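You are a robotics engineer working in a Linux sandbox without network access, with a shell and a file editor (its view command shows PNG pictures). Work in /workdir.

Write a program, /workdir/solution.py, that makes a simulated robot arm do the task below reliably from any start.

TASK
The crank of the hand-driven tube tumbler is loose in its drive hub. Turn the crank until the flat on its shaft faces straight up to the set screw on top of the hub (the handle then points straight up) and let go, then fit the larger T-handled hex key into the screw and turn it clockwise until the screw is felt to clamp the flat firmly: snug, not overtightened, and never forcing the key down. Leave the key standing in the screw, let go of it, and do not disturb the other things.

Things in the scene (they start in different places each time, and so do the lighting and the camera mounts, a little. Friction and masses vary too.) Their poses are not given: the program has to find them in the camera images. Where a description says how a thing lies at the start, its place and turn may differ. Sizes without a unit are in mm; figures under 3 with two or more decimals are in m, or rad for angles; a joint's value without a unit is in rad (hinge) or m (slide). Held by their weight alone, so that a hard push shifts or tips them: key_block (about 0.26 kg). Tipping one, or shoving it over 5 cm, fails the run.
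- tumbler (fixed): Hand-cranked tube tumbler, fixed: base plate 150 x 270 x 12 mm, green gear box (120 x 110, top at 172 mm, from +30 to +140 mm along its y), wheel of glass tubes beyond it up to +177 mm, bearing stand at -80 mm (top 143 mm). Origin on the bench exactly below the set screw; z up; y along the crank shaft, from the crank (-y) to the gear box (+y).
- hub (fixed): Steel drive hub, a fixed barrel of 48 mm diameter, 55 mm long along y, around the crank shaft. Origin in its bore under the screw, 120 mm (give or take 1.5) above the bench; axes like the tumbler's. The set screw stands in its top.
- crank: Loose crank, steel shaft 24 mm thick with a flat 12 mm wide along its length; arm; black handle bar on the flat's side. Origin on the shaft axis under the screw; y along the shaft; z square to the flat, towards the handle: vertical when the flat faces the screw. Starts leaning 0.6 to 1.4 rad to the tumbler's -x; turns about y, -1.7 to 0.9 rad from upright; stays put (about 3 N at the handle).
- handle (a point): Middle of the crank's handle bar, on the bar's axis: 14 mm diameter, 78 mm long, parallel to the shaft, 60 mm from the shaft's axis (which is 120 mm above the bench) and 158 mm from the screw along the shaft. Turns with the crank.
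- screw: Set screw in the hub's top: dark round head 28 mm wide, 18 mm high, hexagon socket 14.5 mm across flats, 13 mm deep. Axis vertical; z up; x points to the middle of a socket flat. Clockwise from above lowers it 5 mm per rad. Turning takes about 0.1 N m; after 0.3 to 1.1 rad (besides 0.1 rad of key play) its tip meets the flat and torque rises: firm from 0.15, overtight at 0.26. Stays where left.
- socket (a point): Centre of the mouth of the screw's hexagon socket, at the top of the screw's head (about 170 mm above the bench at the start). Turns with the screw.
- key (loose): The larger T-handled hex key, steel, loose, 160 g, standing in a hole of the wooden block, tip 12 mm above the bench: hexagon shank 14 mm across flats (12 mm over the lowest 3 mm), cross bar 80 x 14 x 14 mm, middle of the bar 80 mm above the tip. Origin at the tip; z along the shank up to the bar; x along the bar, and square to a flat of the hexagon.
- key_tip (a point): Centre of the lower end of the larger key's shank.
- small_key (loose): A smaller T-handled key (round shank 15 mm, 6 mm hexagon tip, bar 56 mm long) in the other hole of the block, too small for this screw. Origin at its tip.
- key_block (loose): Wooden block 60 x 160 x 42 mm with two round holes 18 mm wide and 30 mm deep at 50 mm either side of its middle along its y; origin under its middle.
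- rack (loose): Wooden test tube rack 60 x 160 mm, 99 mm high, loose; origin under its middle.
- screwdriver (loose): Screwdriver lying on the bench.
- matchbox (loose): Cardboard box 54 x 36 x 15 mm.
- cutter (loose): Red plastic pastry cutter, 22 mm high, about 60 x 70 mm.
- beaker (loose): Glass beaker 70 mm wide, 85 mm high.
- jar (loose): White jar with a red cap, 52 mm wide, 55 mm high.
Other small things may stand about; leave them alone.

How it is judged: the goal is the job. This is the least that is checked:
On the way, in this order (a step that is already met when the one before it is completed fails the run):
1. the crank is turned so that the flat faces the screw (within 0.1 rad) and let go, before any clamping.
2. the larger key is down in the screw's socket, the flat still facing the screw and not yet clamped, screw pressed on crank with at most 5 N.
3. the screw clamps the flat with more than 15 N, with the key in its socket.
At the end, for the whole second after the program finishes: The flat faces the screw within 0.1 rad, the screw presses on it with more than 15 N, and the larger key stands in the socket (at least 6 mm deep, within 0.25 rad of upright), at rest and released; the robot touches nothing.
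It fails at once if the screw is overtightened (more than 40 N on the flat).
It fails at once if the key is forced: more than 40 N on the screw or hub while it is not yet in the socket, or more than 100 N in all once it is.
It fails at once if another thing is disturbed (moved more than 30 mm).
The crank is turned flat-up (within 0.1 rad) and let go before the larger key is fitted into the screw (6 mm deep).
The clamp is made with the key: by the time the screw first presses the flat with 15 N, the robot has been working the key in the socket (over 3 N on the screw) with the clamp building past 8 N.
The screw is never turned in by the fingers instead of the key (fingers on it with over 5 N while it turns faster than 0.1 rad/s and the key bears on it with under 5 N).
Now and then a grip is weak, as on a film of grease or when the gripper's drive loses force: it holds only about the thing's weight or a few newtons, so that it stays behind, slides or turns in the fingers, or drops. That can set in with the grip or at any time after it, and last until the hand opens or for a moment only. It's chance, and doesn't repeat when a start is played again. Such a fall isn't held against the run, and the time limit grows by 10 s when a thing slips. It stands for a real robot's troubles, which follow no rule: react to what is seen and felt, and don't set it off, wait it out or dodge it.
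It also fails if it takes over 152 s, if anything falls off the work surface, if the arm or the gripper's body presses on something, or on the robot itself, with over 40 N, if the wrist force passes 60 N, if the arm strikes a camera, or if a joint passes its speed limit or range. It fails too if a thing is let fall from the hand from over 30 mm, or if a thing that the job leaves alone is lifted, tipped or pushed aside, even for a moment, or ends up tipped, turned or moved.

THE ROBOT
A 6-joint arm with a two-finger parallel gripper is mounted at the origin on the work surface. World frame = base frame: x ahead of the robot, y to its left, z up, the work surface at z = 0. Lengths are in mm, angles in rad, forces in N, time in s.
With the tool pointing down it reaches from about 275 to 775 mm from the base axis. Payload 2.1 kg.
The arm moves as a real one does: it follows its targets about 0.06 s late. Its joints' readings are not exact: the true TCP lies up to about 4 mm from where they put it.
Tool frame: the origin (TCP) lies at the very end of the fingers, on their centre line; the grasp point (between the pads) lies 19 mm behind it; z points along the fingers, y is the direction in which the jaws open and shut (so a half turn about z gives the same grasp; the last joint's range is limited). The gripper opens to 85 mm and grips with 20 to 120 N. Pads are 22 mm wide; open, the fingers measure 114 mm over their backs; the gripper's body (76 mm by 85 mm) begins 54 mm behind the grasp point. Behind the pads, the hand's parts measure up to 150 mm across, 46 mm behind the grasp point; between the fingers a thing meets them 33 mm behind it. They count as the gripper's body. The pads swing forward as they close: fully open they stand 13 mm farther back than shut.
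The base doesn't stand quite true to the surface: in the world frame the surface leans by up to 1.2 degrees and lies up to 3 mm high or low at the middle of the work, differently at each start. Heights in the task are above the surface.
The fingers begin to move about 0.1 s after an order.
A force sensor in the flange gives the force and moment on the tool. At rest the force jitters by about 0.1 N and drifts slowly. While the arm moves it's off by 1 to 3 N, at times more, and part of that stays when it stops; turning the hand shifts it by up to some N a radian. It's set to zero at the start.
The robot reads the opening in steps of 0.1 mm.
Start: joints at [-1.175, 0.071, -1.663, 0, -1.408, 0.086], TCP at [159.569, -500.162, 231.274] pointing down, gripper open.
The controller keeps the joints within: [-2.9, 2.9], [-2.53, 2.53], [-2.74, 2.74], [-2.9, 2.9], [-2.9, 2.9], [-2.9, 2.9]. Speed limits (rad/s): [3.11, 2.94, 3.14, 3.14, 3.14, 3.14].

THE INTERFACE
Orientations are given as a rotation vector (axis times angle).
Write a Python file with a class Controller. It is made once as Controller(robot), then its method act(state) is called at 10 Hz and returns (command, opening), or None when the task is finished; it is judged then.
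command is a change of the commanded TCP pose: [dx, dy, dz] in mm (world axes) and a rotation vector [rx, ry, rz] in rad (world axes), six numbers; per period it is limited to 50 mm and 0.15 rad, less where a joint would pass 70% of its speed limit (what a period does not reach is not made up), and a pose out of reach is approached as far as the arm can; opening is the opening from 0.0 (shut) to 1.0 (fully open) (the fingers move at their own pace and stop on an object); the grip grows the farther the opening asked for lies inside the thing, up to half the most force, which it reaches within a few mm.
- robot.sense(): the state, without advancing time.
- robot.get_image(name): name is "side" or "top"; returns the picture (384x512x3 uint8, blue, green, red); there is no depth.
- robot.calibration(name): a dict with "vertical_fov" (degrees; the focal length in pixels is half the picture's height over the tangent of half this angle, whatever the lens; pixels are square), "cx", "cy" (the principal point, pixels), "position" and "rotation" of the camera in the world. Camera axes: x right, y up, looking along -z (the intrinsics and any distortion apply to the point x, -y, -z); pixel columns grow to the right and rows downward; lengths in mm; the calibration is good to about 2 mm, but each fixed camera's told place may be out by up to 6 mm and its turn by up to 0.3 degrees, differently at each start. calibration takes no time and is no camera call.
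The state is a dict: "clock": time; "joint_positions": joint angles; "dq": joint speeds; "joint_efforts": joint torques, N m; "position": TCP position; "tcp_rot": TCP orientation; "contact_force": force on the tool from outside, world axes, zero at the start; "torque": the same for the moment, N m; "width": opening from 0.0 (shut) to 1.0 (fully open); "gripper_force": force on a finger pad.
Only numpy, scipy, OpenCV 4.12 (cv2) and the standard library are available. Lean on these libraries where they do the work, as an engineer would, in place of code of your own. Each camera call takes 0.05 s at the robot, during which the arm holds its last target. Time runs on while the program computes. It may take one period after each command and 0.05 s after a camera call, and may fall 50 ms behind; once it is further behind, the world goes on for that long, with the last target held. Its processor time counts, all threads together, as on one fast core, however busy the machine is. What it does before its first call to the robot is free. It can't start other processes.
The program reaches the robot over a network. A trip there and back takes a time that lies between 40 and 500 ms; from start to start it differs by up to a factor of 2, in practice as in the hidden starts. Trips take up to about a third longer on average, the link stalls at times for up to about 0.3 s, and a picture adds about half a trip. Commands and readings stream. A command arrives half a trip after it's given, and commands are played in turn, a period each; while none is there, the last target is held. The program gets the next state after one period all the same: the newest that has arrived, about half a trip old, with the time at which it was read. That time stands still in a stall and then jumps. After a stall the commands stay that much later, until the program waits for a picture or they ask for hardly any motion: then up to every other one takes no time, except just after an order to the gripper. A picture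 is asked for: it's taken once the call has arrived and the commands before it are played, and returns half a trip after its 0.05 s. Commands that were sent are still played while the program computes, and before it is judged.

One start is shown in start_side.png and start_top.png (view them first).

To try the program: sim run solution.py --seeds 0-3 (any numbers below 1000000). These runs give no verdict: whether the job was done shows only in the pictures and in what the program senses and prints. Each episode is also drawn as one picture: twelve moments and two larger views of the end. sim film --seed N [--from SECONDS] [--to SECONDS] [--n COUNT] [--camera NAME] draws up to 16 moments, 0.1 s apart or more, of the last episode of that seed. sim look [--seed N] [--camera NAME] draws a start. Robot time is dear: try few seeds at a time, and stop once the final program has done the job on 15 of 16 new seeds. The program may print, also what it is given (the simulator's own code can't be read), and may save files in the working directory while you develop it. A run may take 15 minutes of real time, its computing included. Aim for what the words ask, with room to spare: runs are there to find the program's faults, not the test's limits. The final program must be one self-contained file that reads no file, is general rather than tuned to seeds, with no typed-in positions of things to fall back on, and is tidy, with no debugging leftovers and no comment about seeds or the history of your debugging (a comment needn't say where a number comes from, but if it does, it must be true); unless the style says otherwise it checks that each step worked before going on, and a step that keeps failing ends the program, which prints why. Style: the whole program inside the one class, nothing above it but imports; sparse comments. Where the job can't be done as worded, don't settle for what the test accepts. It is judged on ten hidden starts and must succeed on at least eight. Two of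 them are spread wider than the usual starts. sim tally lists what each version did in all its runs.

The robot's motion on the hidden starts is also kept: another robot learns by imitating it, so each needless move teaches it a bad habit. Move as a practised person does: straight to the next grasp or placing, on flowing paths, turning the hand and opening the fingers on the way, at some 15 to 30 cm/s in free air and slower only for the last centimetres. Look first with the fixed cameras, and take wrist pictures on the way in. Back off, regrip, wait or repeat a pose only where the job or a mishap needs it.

View /workdir/start_side.png

View /workdir/start_top.png

```bash
cd /workdir; ls -la; sim --help; sim run --help; sim look --help; sim film --help; nproc; python3 -V
```

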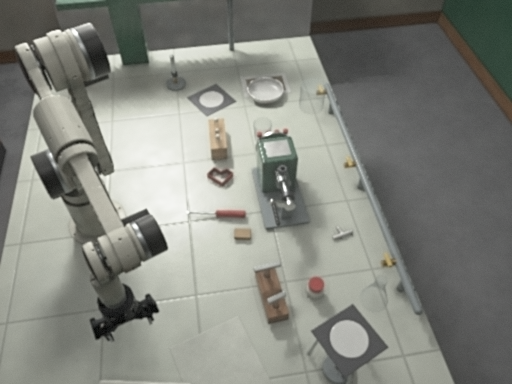

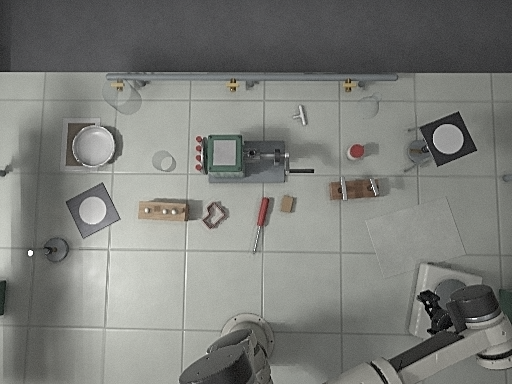

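```text
total 544
drwxr-xr-x  3 agent agent   4096 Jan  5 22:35 .
drwxr-xr-x 23 root  root    4096 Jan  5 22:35 ..
drwxr-xr-x  2 agent agent   4096 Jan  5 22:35 pics
-rw-r--r--  1 agent agent 251597 Jan  1  1970 start_side.png
-rw-r--r--  1 agent agent 288997 Jan  1  1970 start_top.png
usage: sim [-h] {run,look,film,tally} ...

positional arguments:
  {run,look,film,tally}

options:
  -h, --help            show this help message and exit
usage: sim run [-h] [--seeds SEEDS] [--film] program

positional arguments:
  program

options:
  -h, --help     show this help message and exit
  --seeds SEEDS
  --film
usage: sim look [-h] [--seed SEED] [--camera CAMERA]

options:
  -h, --help       show this help message and exit
  --seed SEED
  --camera CAMERA
usage: sim film [-h] [--seed SEED] [--from START] [--to STOP] [--n N]
                [--camera CAMERA]

options:
  -h, --help       show this help message and exit
  --seed SEED
  --from START
  --to STOP
  --n N
  --camera CAMERA
4
Python 3.13.15
```

```bash
cd /workdir; mkdir -p data; cat > grab.py <<'E'
import numpy as np, cv2, pickle, time, os
class Controller:
    def __init__(s, robot):
        s.r=robot
    def act(s, st):
        r=s.r
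        d={'st':st,'cal':{n:r.calibration(n) for n in('side','top')},'im':{}}
        for n in('side','top'):
            d['im'][n]=[]
            for i in range(4):
                d['im'][n].append(r.get_image(n)); print(r.sense()['clock'])
        print(st,d['cal'])
        f='data/g%d.pkl'%(time.time()*1000)
        pickle.dump(d,open(f,'wb')); print(f)
        return None
E
sim run grab.py --seeds 0-1; ls data pics; sim look --seed 2; ls pics
```

```text
seed 0: ran (5.43 s)
  peaks (forces smoothed over 0.04 s; joint_speed as a share of its limit): {'wrist_N': 0.02, 'joint_speed': 0.0}
  printed:
    0.3583
    0.8917
    1.3917
    1.925
    2.4167
    2.95
    3.4583
    3.9833
    {'clock': 0.0, 'joint_positions': array([-1.17552348e+00,  7.06137042e-02, -1.66369692e+00,  8.04539739e-05,
           -1.40771086e+00,  8.64314019e-02]), 'dq': array([ 0.00047082, -0.00041482, -0.00020916, -0.00010548, -0.00109226,
            0.00014048]), 'joint_efforts': array([-1.38056239e-01, -2.76663696e+01,  2.14205150e+01, -7.93897476e-01,
            2.98097282e-02,  1.76139733e-03]), 'position': array([ 159.51667252, -500.002386  ,  231.06473978]), 'tcp_rot': array([-2.53643662e+00,  1.85317864e+00,  5.11537657e-04]), 'contact_force': array([0., 0., 0.]), 'torque': array([-2.89823793e-05, -4.07791336e-04,  2.46677220e-04]), 'gripper_force': 0.0, 'width': 1.0003278688524588} {'side': {'vertical_fov': 43.749948642900904, 'cx': 254.71757738341003, 'cy': 184.79956916592613, 'position': array([  375.35224185, -1005.96891342,  1276.635096  ]), 'rotation': array([ 0.69621014, -0.05467953, -0.14400439])}, 'top': {'vertical_fov': 56.14246025659755, 'cx': 255.48807864954495, 'cy': 188.7413666404967, 'position': array([ 384.94551762,  -62.09812165, 1256.63147045]), 'rotation': array([ 0.10276768, -0.08913015, -1.57654136])}}
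    data/g1799188700774.pkl
seed 1: ran (6.02 s)
  peaks (forces smoothed over 0.04 s; joint_speed as a share of its limit): {'wrist_N': 0.03, 'joint_speed': 0.0}
  printed:
    0.4083
    0.9917
    1.5833
    2.175
    2.7667
    3.3667
    3.9417
    4.5333
    {'clock': 0.0, 'joint_positions': array([-1.17550157e+00,  7.09623769e-02, -1.66374129e+00,  4.43420436e-05,
           -1.40770035e+00,  8.65159309e-02]), 'dq': array([-0.00020091,  0.00012212, -0.00101927, -0.00041895,  0.00105789,
            0.00062073]), 'joint_efforts': array([ 3.67355710e-01, -2.41426498e+01,  2.13911958e+01, -7.48366621e-01,
            2.18476796e-02,  4.03851516e-03]), 'position': array([ 159.5034322 , -499.97082083,  230.86224732]), 'tcp_rot': array([-2.53624856e+00,  1.85315164e+00,  1.05442544e-03]), 'contact_force': array([0., 0., 0.]), 'torque': array([0.00472653, 0.00315084, 0.00178101]), 'gripper_force': 0.0, 'width': 1.0003278688524588} {'side': {'vertical_fov': 43.749948642900904, 'cx': 254.71757738341003, 'cy': 184.79956916592613, 'position': array([ 396.02191854, -975.94382969, 1302.06423332]), 'rotation': array([ 0.67489062, -0.02718377, -0.18413112])}, 'top': {'vertical_fov': 56.14246025659755, 'cx': 255.48807864954495, 'cy': 188.7413666404967, 'position': array([ 388.14941192,  -36.13673922, 1277.30380045]), 'rotation': array([ 0.09119663, -0.09001671, -1.58905977])}}
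    data/g1799188701150.pkl
2 run
data:
g1799188700774.pkl
g1799188701150.pkl

pics:
picture: /workdir/pics/look_1.png
look_1.png
```

```bash
cd /workdir; sed -i 's/; print(r.sense().*//; /print(st,d/d' grab.py; sim run grab.py --seeds 2-11 | grep -v peaks; i=0; for f in $(ls data/g*.pkl); do mv $f data/s$i.pkl; echo $f $i; i=$((i+1)); done; python3 -c "
import cv2;print(cv2.imread('pics/look_1.png').shape)"
```

View /workdir/pics/look_1.png

```text
seed 2: ran (7.77 s)
  printed:
    data/g1799188730353.pkl
seed 3: ran (7.2 s)
  printed:
    data/g1799188730330.pkl
seed 4: ran (6.5 s)
  printed:
    data/g1799188730317.pkl
seed 5: ran (6.62 s)
  printed:
    data/g1799188730272.pkl
seed 6: ran (7.72 s)
  printed:
    data/g1799188737481.pkl
seed 7: ran (5.3 s)
  printed:
    data/g1799188736035.pkl
seed 8: ran (6.39 s)
  printed:
    data/g1799188736623.pkl
seed 9: ran (6.21 s)
  printed:
    data/g1799188736827.pkl
seed 10: ran (6.07 s)
  printed:
    data/g1799188741773.pkl
seed 11: ran (5.3 s)
  printed:
    data/g1799188741833.pkl
10 run
data/g1799188700774.pkl 0
data/g1799188701150.pkl 1
data/g1799188730272.pkl 2
data/g1799188730317.pkl 3
data/g1799188730330.pkl 4
data/g1799188730353.pkl 5
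data/g1799188736035.pkl 6
data/g1799188736623.pkl 7
data/g1799188736827.pkl 8
data/g1799188737481.pkl 9
data/g1799188741773.pkl 10
data/g1799188741833.pkl 11
(384, 512, 3)
```

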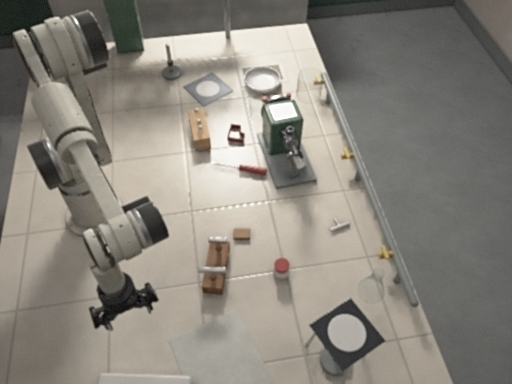

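```bash
cd /workdir/data; for p in 2:5 3:4 4:3 5:2 6:7 7:8 8:9 9:6; do mv s${p%:*}.pkl t${p#*:}.pkl; done; for f in t*.pkl; do mv $f s${f#t}; done; cd ..
cat > util.py <<'E'
import numpy as np, cv2, pickle
from scipy.spatial.transform import Rotation as R
def load(i): return pickle.load(open(f'data/s{i}.pkl','rb'))
def proj(c,P):
    q=(np.asarray(P,float)-c['position'])@R.from_rotvec(c['rotation']).as_matrix()
    f=192/np.tan(np.radians(c['vertical_fov'])/2)
    return np.stack([c['cx']+f*q[...,0]/-q[...,2],c['cy']-f*q[...,1]/-q[...,2]],-1)
def back(c,uv,z):
    f=192/np.tan(np.radians(c['vertical_fov'])/2)
    d=R.from_rotvec(c['rotation']).apply([(uv[0]-c['cx'])/f,-(uv[1]-c['cy'])/f,-1])
    return c['position']+d*(z-c['position'][2])/d[2]
def grid(ims,n):
    ims=list(ims)
    while len(ims)%n: ims.append(ims[0]*0)
    return np.vstack([np.hstack(ims[i:i+n]) for i in range(0,len(ims),n)])
E
python3 -c "
from util import *
for n in('top','side'):
    cv2.imwrite(f'pics/all_{n}.png',grid([load(i)['im'][n][0] for i in range(12)],3))
for i in range(12):print(load(i)['cal'])
"
```

View /workdir/pics/all_top.png

View /workdir/pics/all_side.png

```text
{'side': {'vertical_fov': 43.749948642900904, 'cx': 254.71757738341003, 'cy': 184.79956916592613, 'position': array([  375.35224185, -1005.96891342,  1276.635096  ]), 'rotation': array([ 0.69621014, -0.05467953, -0.14400439])}, 'top': {'vertical_fov': 56.14246025659755, 'cx': 255.48807864954495, 'cy': 188.7413666404967, 'position': array([ 384.94551762,  -62.09812165, 1256.63147045]), 'rotation': array([ 0.10276768, -0.08913015, -1.57654136])}}
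{'side': {'vertical_fov': 43.749948642900904, 'cx': 254.71757738341003, 'cy': 184.79956916592613, 'position': array([ 396.02191854, -975.94382969, 1302.06423332]), 'rotation': array([ 0.67489062, -0.02718377, -0.18413112])}, 'top': {'vertical_fov': 56.14246025659755, 'cx': 255.48807864954495, 'cy': 188.7413666404967, 'position': array([ 388.14941192,  -36.13673922, 1277.30380045]), 'rotation': array([ 0.09119663, -0.09001671, -1.58905977])}}
{'side': {'vertical_fov': 43.749948642900904, 'cx': 254.71757738341003, 'cy': 184.79956916592613, 'position': array([ 366.1307336 , -991.6661197 , 1306.55894068]), 'rotation': array([ 0.67332362, -0.06703775, -0.15765154])}, 'top': {'vertical_fov': 56.14246025659755, 'cx': 255.48807864954495, 'cy': 188.7413666404967, 'position': array([ 373.93115344,  -38.34181814, 1279.50373504]), 'rotation': array([ 0.09293566, -0.11161157, -1.55307863])}}
{'side': {'vertical_fov': 43.749948642900904, 'cx': 254.71757738341003, 'cy': 184.79956916592613, 'position': array([ 329.04322235, -975.21320885, 1274.09334221]), 'rotation': array([ 0.68029495, -0.08066756, -0.14791591])}, 'top': {'vertical_fov': 56.14246025659755, 'cx': 255.48807864954495, 'cy': 188.7413666404967, 'position': array([ 366.07879998,  -44.74156941, 1276.25922723]), 'rotation': array([ 0.10271508, -0.08001252, -1.54608824])}}
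{'side': {'vertical_fov': 43.749948642900904, 'cx': 254.71757738341003, 'cy': 184.79956916592613, 'position': array([ 405.60024603, -999.86276749, 1321.30409683]), 'rotation': array([ 0.67436311, -0.02639647, -0.1113374 ])}, 'top': {'vertical_fov': 56.14246025659755, 'cx': 255.48807864954495, 'cy': 188.7413666404967, 'position': array([ 383.11903662,  -46.11835055, 1283.19748009]), 'rotation': array([ 0.10506511, -0.08699491, -1.55751715])}}
{'side': {'vertical_fov': 43.749948642900904, 'cx': 254.71757738341003, 'cy': 184.79956916592613, 'position': array([  357.98232104, -1002.95040349,  1287.27890598]), 'rotation': array([ 0.70318619, -0.04618499, -0.18467868])}, 'top': {'vertical_fov': 56.14246025659755, 'cx': 255.48807864954495, 'cy': 188.7413666404967, 'position': array([ 377.42675318,  -47.44699295, 1265.44154437]), 'rotation': array([ 0.09173445, -0.09312753, -1.58494861])}}
{'side': {'vertical_fov': 43.749948642900904, 'cx': 254.71757738341003, 'cy': 184.79956916592613, 'position': array([ 393.57018128, -995.65350259, 1298.81597893]), 'rotation': array([ 0.68770145, -0.04747123, -0.11306793])}, 'top': {'vertical_fov': 56.14246025659755, 'cx': 255.48807864954495, 'cy': 188.7413666404967, 'position': array([ 422.23742503,  -56.11130658, 1272.4260013 ]), 'rotation': array([ 0.07310103, -0.07112013, -1.55692262])}}
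{'side': {'vertical_fov': 43.749948642900904, 'cx': 254.71757738341003, 'cy': 184.79956916592613, 'position': array([  344.320484  , -1017.02383979,  1289.19058286]), 'rotation': array([ 0.69983684, -0.0487263 , -0.17084417])}, 'top': {'vertical_fov': 56.14246025659755, 'cx': 255.48807864954495, 'cy': 188.7413666404967, 'position': array([ 352.00506257,  -67.41137824, 1258.80570092]), 'rotation': array([ 0.13746266, -0.0890467 , -1.53993233])}}
{'side': {'vertical_fov': 43.749948642900904, 'cx': 254.71757738341003, 'cy': 184.79956916592613, 'position': array([ 398.73424729, -987.84119702, 1325.36087853]), 'rotation': array([ 0.6739073 , -0.03948799, -0.14072233])}, 'top': {'vertical_fov': 56.14246025659755, 'cx': 255.48807864954495, 'cy': 188.7413666404967, 'position': array([ 407.80721214,  -26.95686315, 1271.52228763]), 'rotation': array([ 0.05515364, -0.09869339, -1.54478436])}}
{'side': {'vertical_fov': 43.749948642900904, 'cx': 254.71757738341003, 'cy': 184.79956916592613, 'position': array([ 405.65454107, -965.80308925, 1314.74566588]), 'rotation': array([ 0.66721672, -0.0440812 , -0.12622196])}, 'top': {'vertical_fov': 56.14246025659755, 'cx': 255.48807864954495, 'cy': 188.7413666404967, 'position': array([ 394.58854276,  -29.08647987, 1280.78291131]), 'rotation': array([ 0.08492542, -0.10147336, -1.59515782])}}
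{'side': {'vertical_fov': 43.749948642900904, 'cx': 254.71757738341003, 'cy': 184.79956916592613, 'position': array([ 409.95071822, -982.87394239, 1319.56143927]), 'rotation': array([ 0.67514692, -0.04232692, -0.11888175])}, 'top': {'vertical_fov': 56.14246025659755, 'cx': 255.48807864954495, 'cy': 188.7413666404967, 'position': array([ 421.3129244 ,  -57.01471966, 1288.26043856]), 'rotation': array([ 0.05447897, -0.05386128, -1.54574002])}}
{'side': {'vertical_fov': 43.749948642900904, 'cx': 254.71757738341003, 'cy': 184.79956916592613, 'position': array([ 371.34128674, -985.06676891, 1329.58210225]), 'rotation': array([ 0.67359861, -0.04724667, -0.1170212 ])}, 'top': {'vertical_fov': 56.14246025659755, 'cx': 255.48807864954495, 'cy': 188.7413666404967, 'position': array([ 363.99222348,  -37.25772959, 1281.86166884]), 'rotation': array([ 0.10900511, -0.09748202, -1.57473305])}}
```

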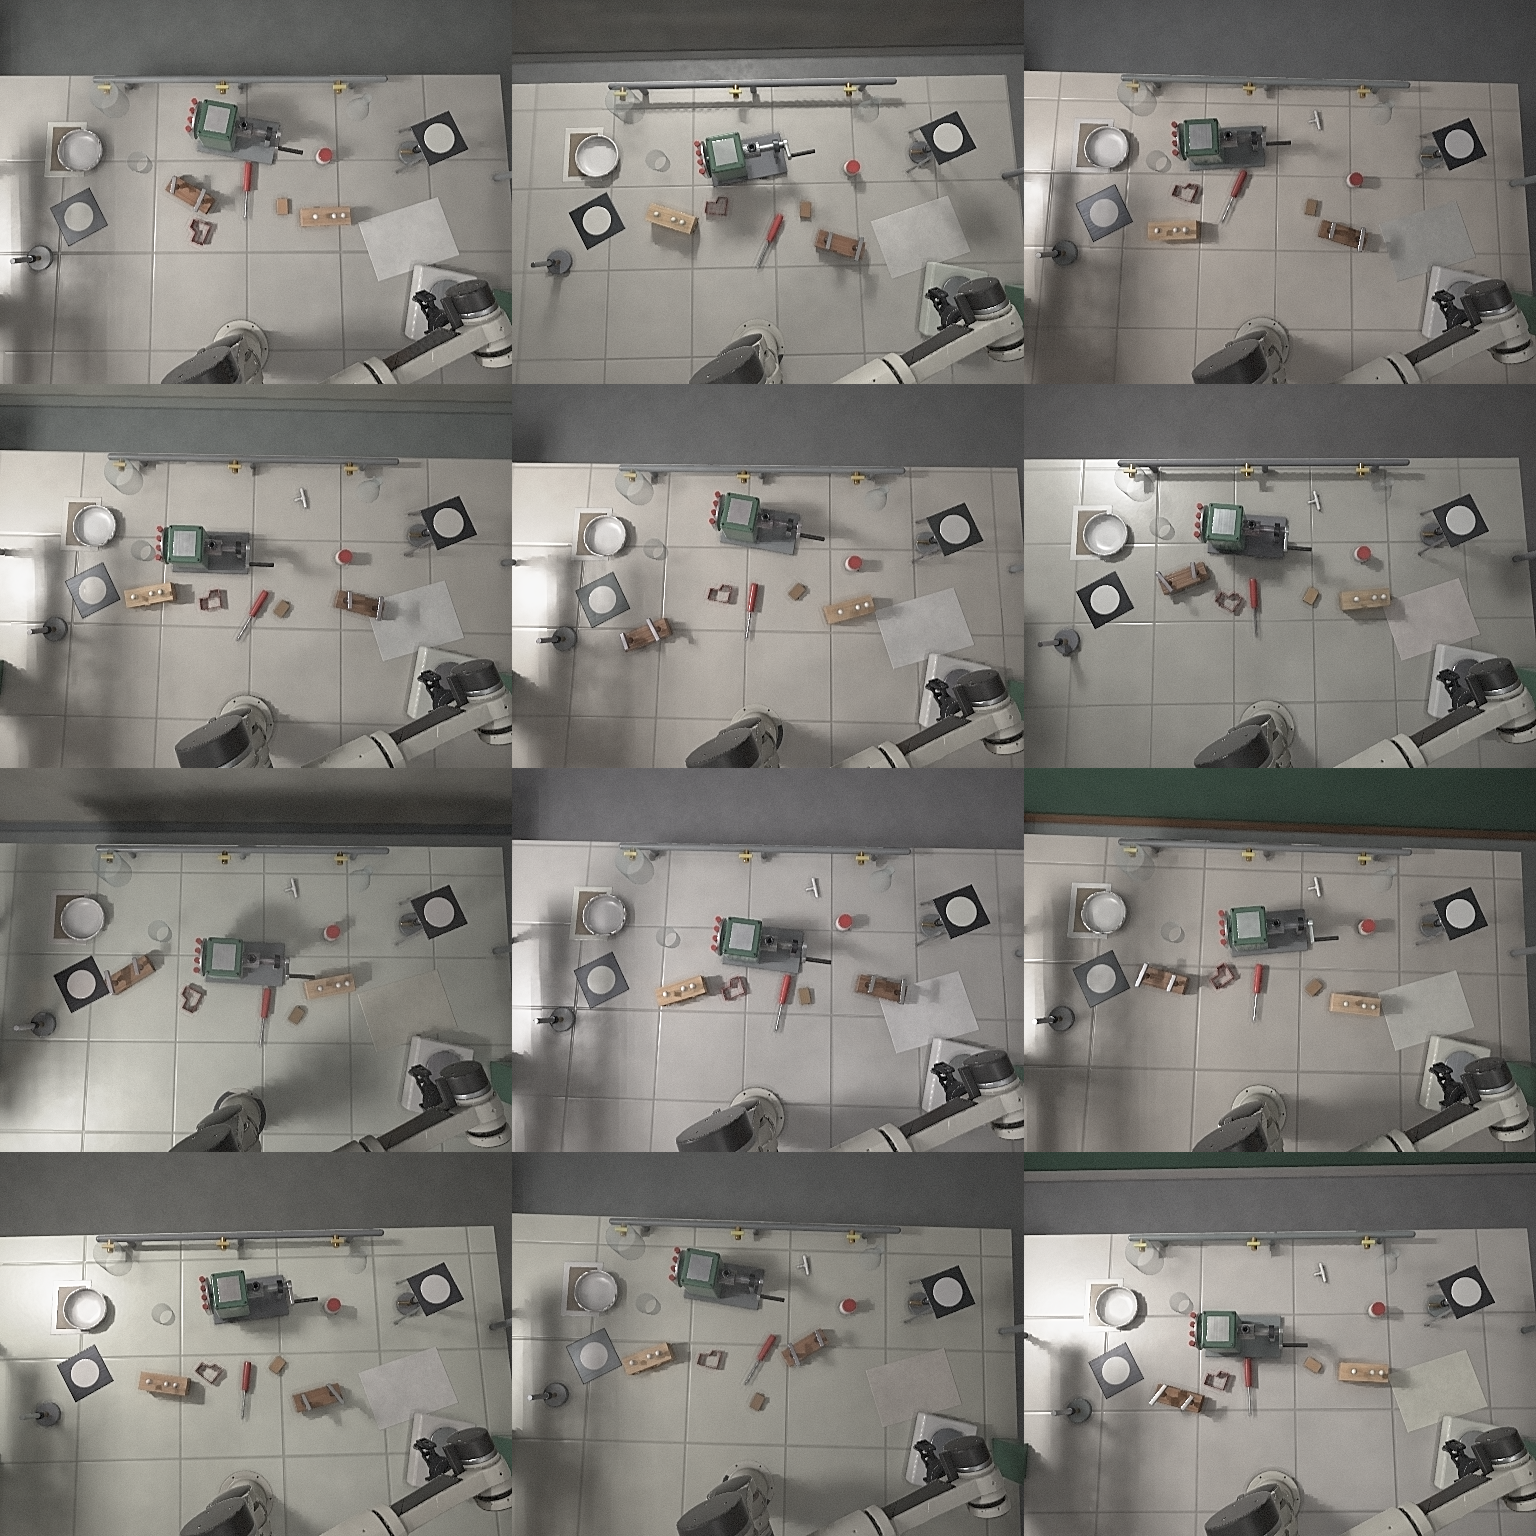

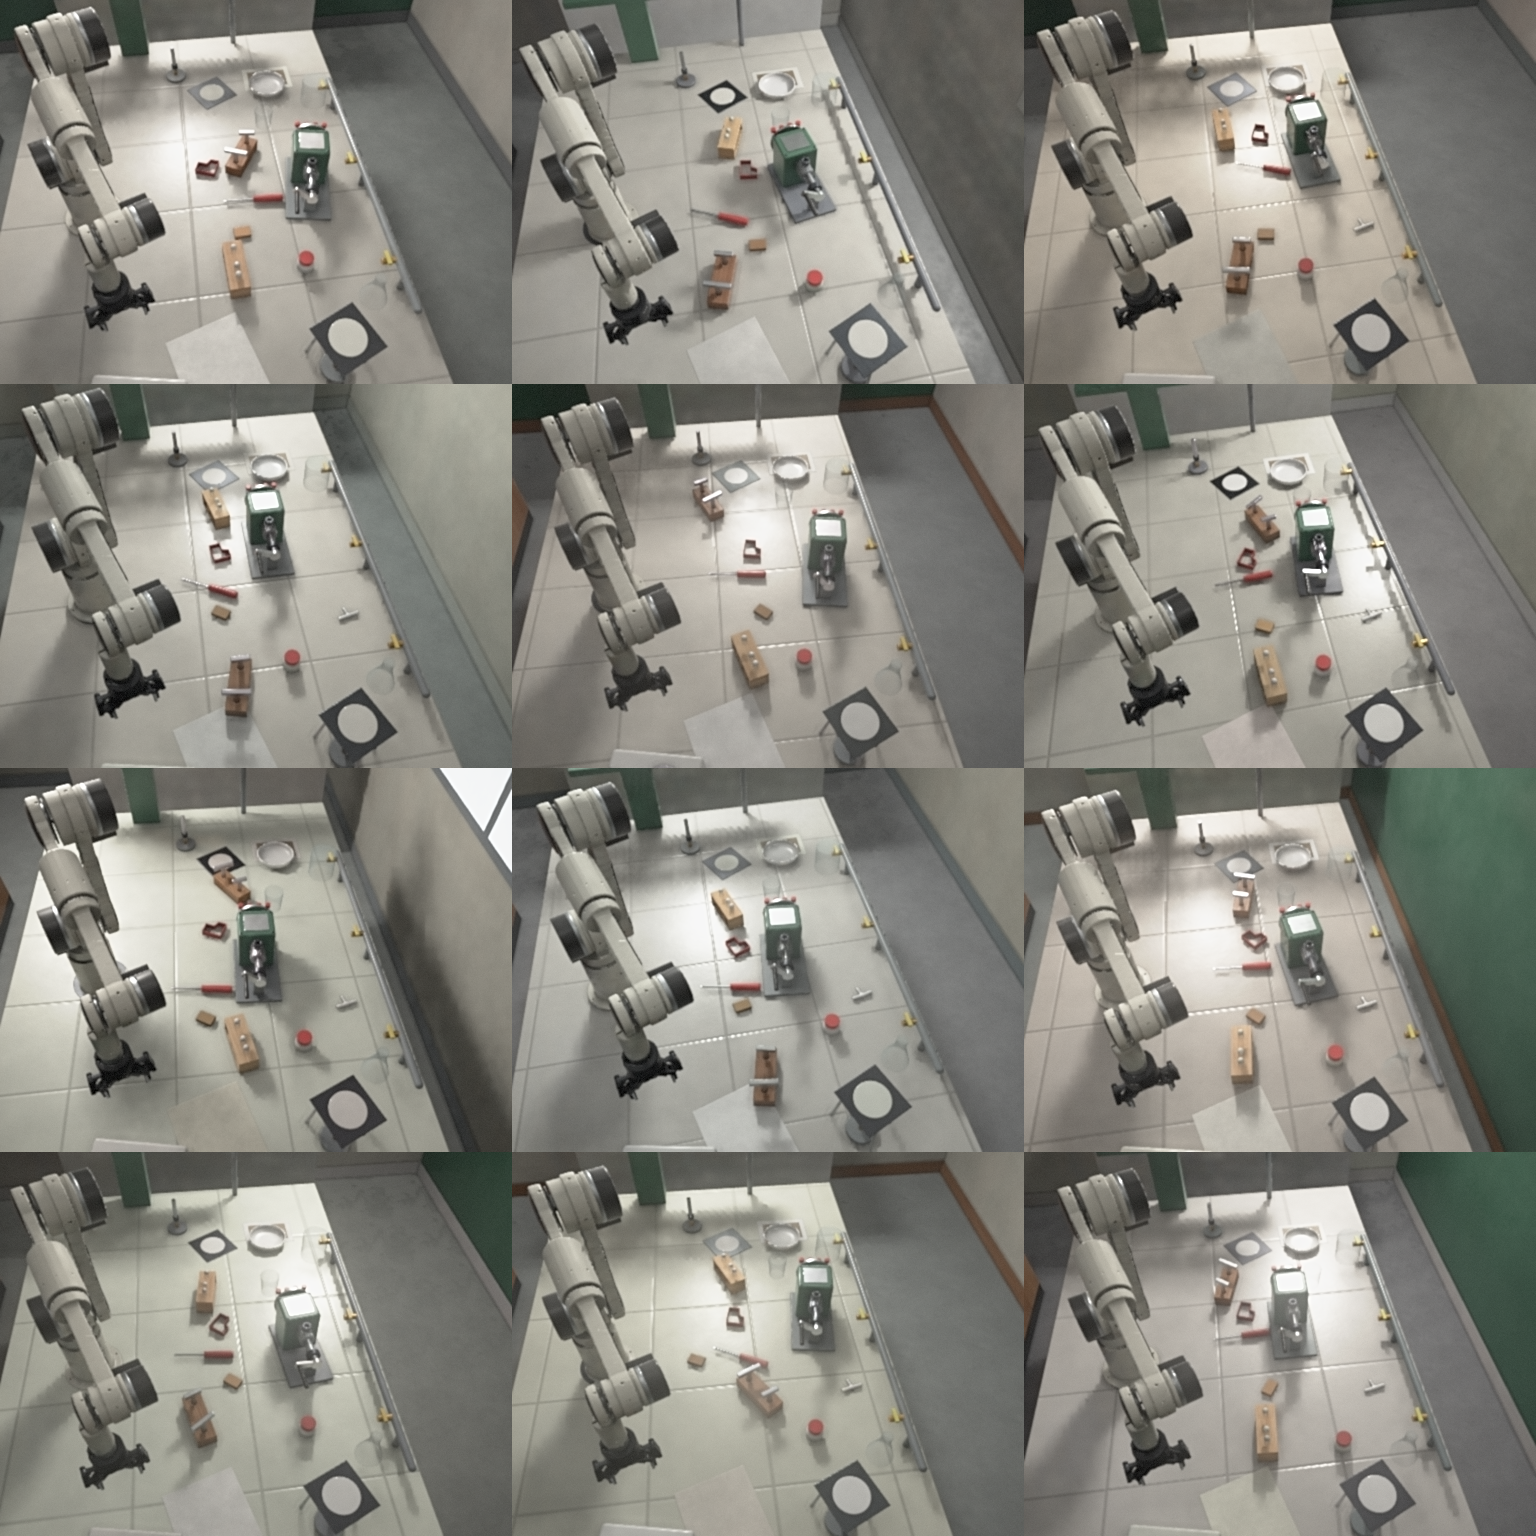

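```bash
cd /workdir; cat >> util.py <<'E'
def crop(im,uv,w,h,k):
    M=np.array([[k,0,w*k/2-k*uv[0]],[0,k,h*k/2-k*uv[1]]],float)
    return cv2.warpAffine(im,M,(w*k,h*k),flags=cv2.INTER_CUBIC)
E
cat > z.py <<'E'
from util import *
T=[(245,124),(238,146),(207,136),(212,163),(253,133),(231,140)]
K=[(192,193),(330,245),(320,234),(362,220),(132,250),(160,193)]
a=[];b=[]
for i in range(6):
    d=load(i);c=d['cal']
    P=back(c['top'],T[i],150);Q=back(c['top'],K[i],60);print(P,Q)
    for n in('top','side'):
        im=d['im'][n][0]
        a.append(crop(im,proj(c[n],P-[0,0,40]),130,110,6));b.append(crop(im,proj(c[n],Q),76,76,6))
    print([np.std(d['im'][n][0].astype(float)-d['im'][n][1])/1.41 for n in c])
cv2.imwrite('pics/a.png',grid(a[:6],2));cv2.imwrite('pics/b.png',grid(b,4))
E
python3 z.py
```

View /workdir/pics/a.png

View /workdir/pics/b.png

```text
[727.61317644 -21.28026873 150.        ] [519.19288591 160.50819477  60.        ]
[np.float64(1.4592425356705832), np.float64(2.8970849413454443)]
[657.05599637  16.52114975 150.        ] [ 334.54574051 -281.81346965   60.        ]
[np.float64(1.4568909498149138), np.float64(2.9483036612202573)]
[691.06904191 107.8919564  150.        ] [ 383.85443051 -271.28034991   60.        ]
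[np.float64(1.4718734236552864), np.float64(3.063291914190512)]
[577.32860118 113.45933437 150.        ] [ 410.77315672 -385.12595202   60.        ]
[np.float64(1.4475677996254015), np.float64(2.88623280009254)]
[704.03154477 -22.03000066 150.        ] [321.53997698 382.03712575  60.        ]
[np.float64(1.4728048594608), np.float64(2.8953772957164636)]
[665.85225077  25.61516696 150.        ] [510.38880611 272.01876032  60.        ]
[np.float64(1.4500183297921716), np.float64(2.997532637287211)]
```

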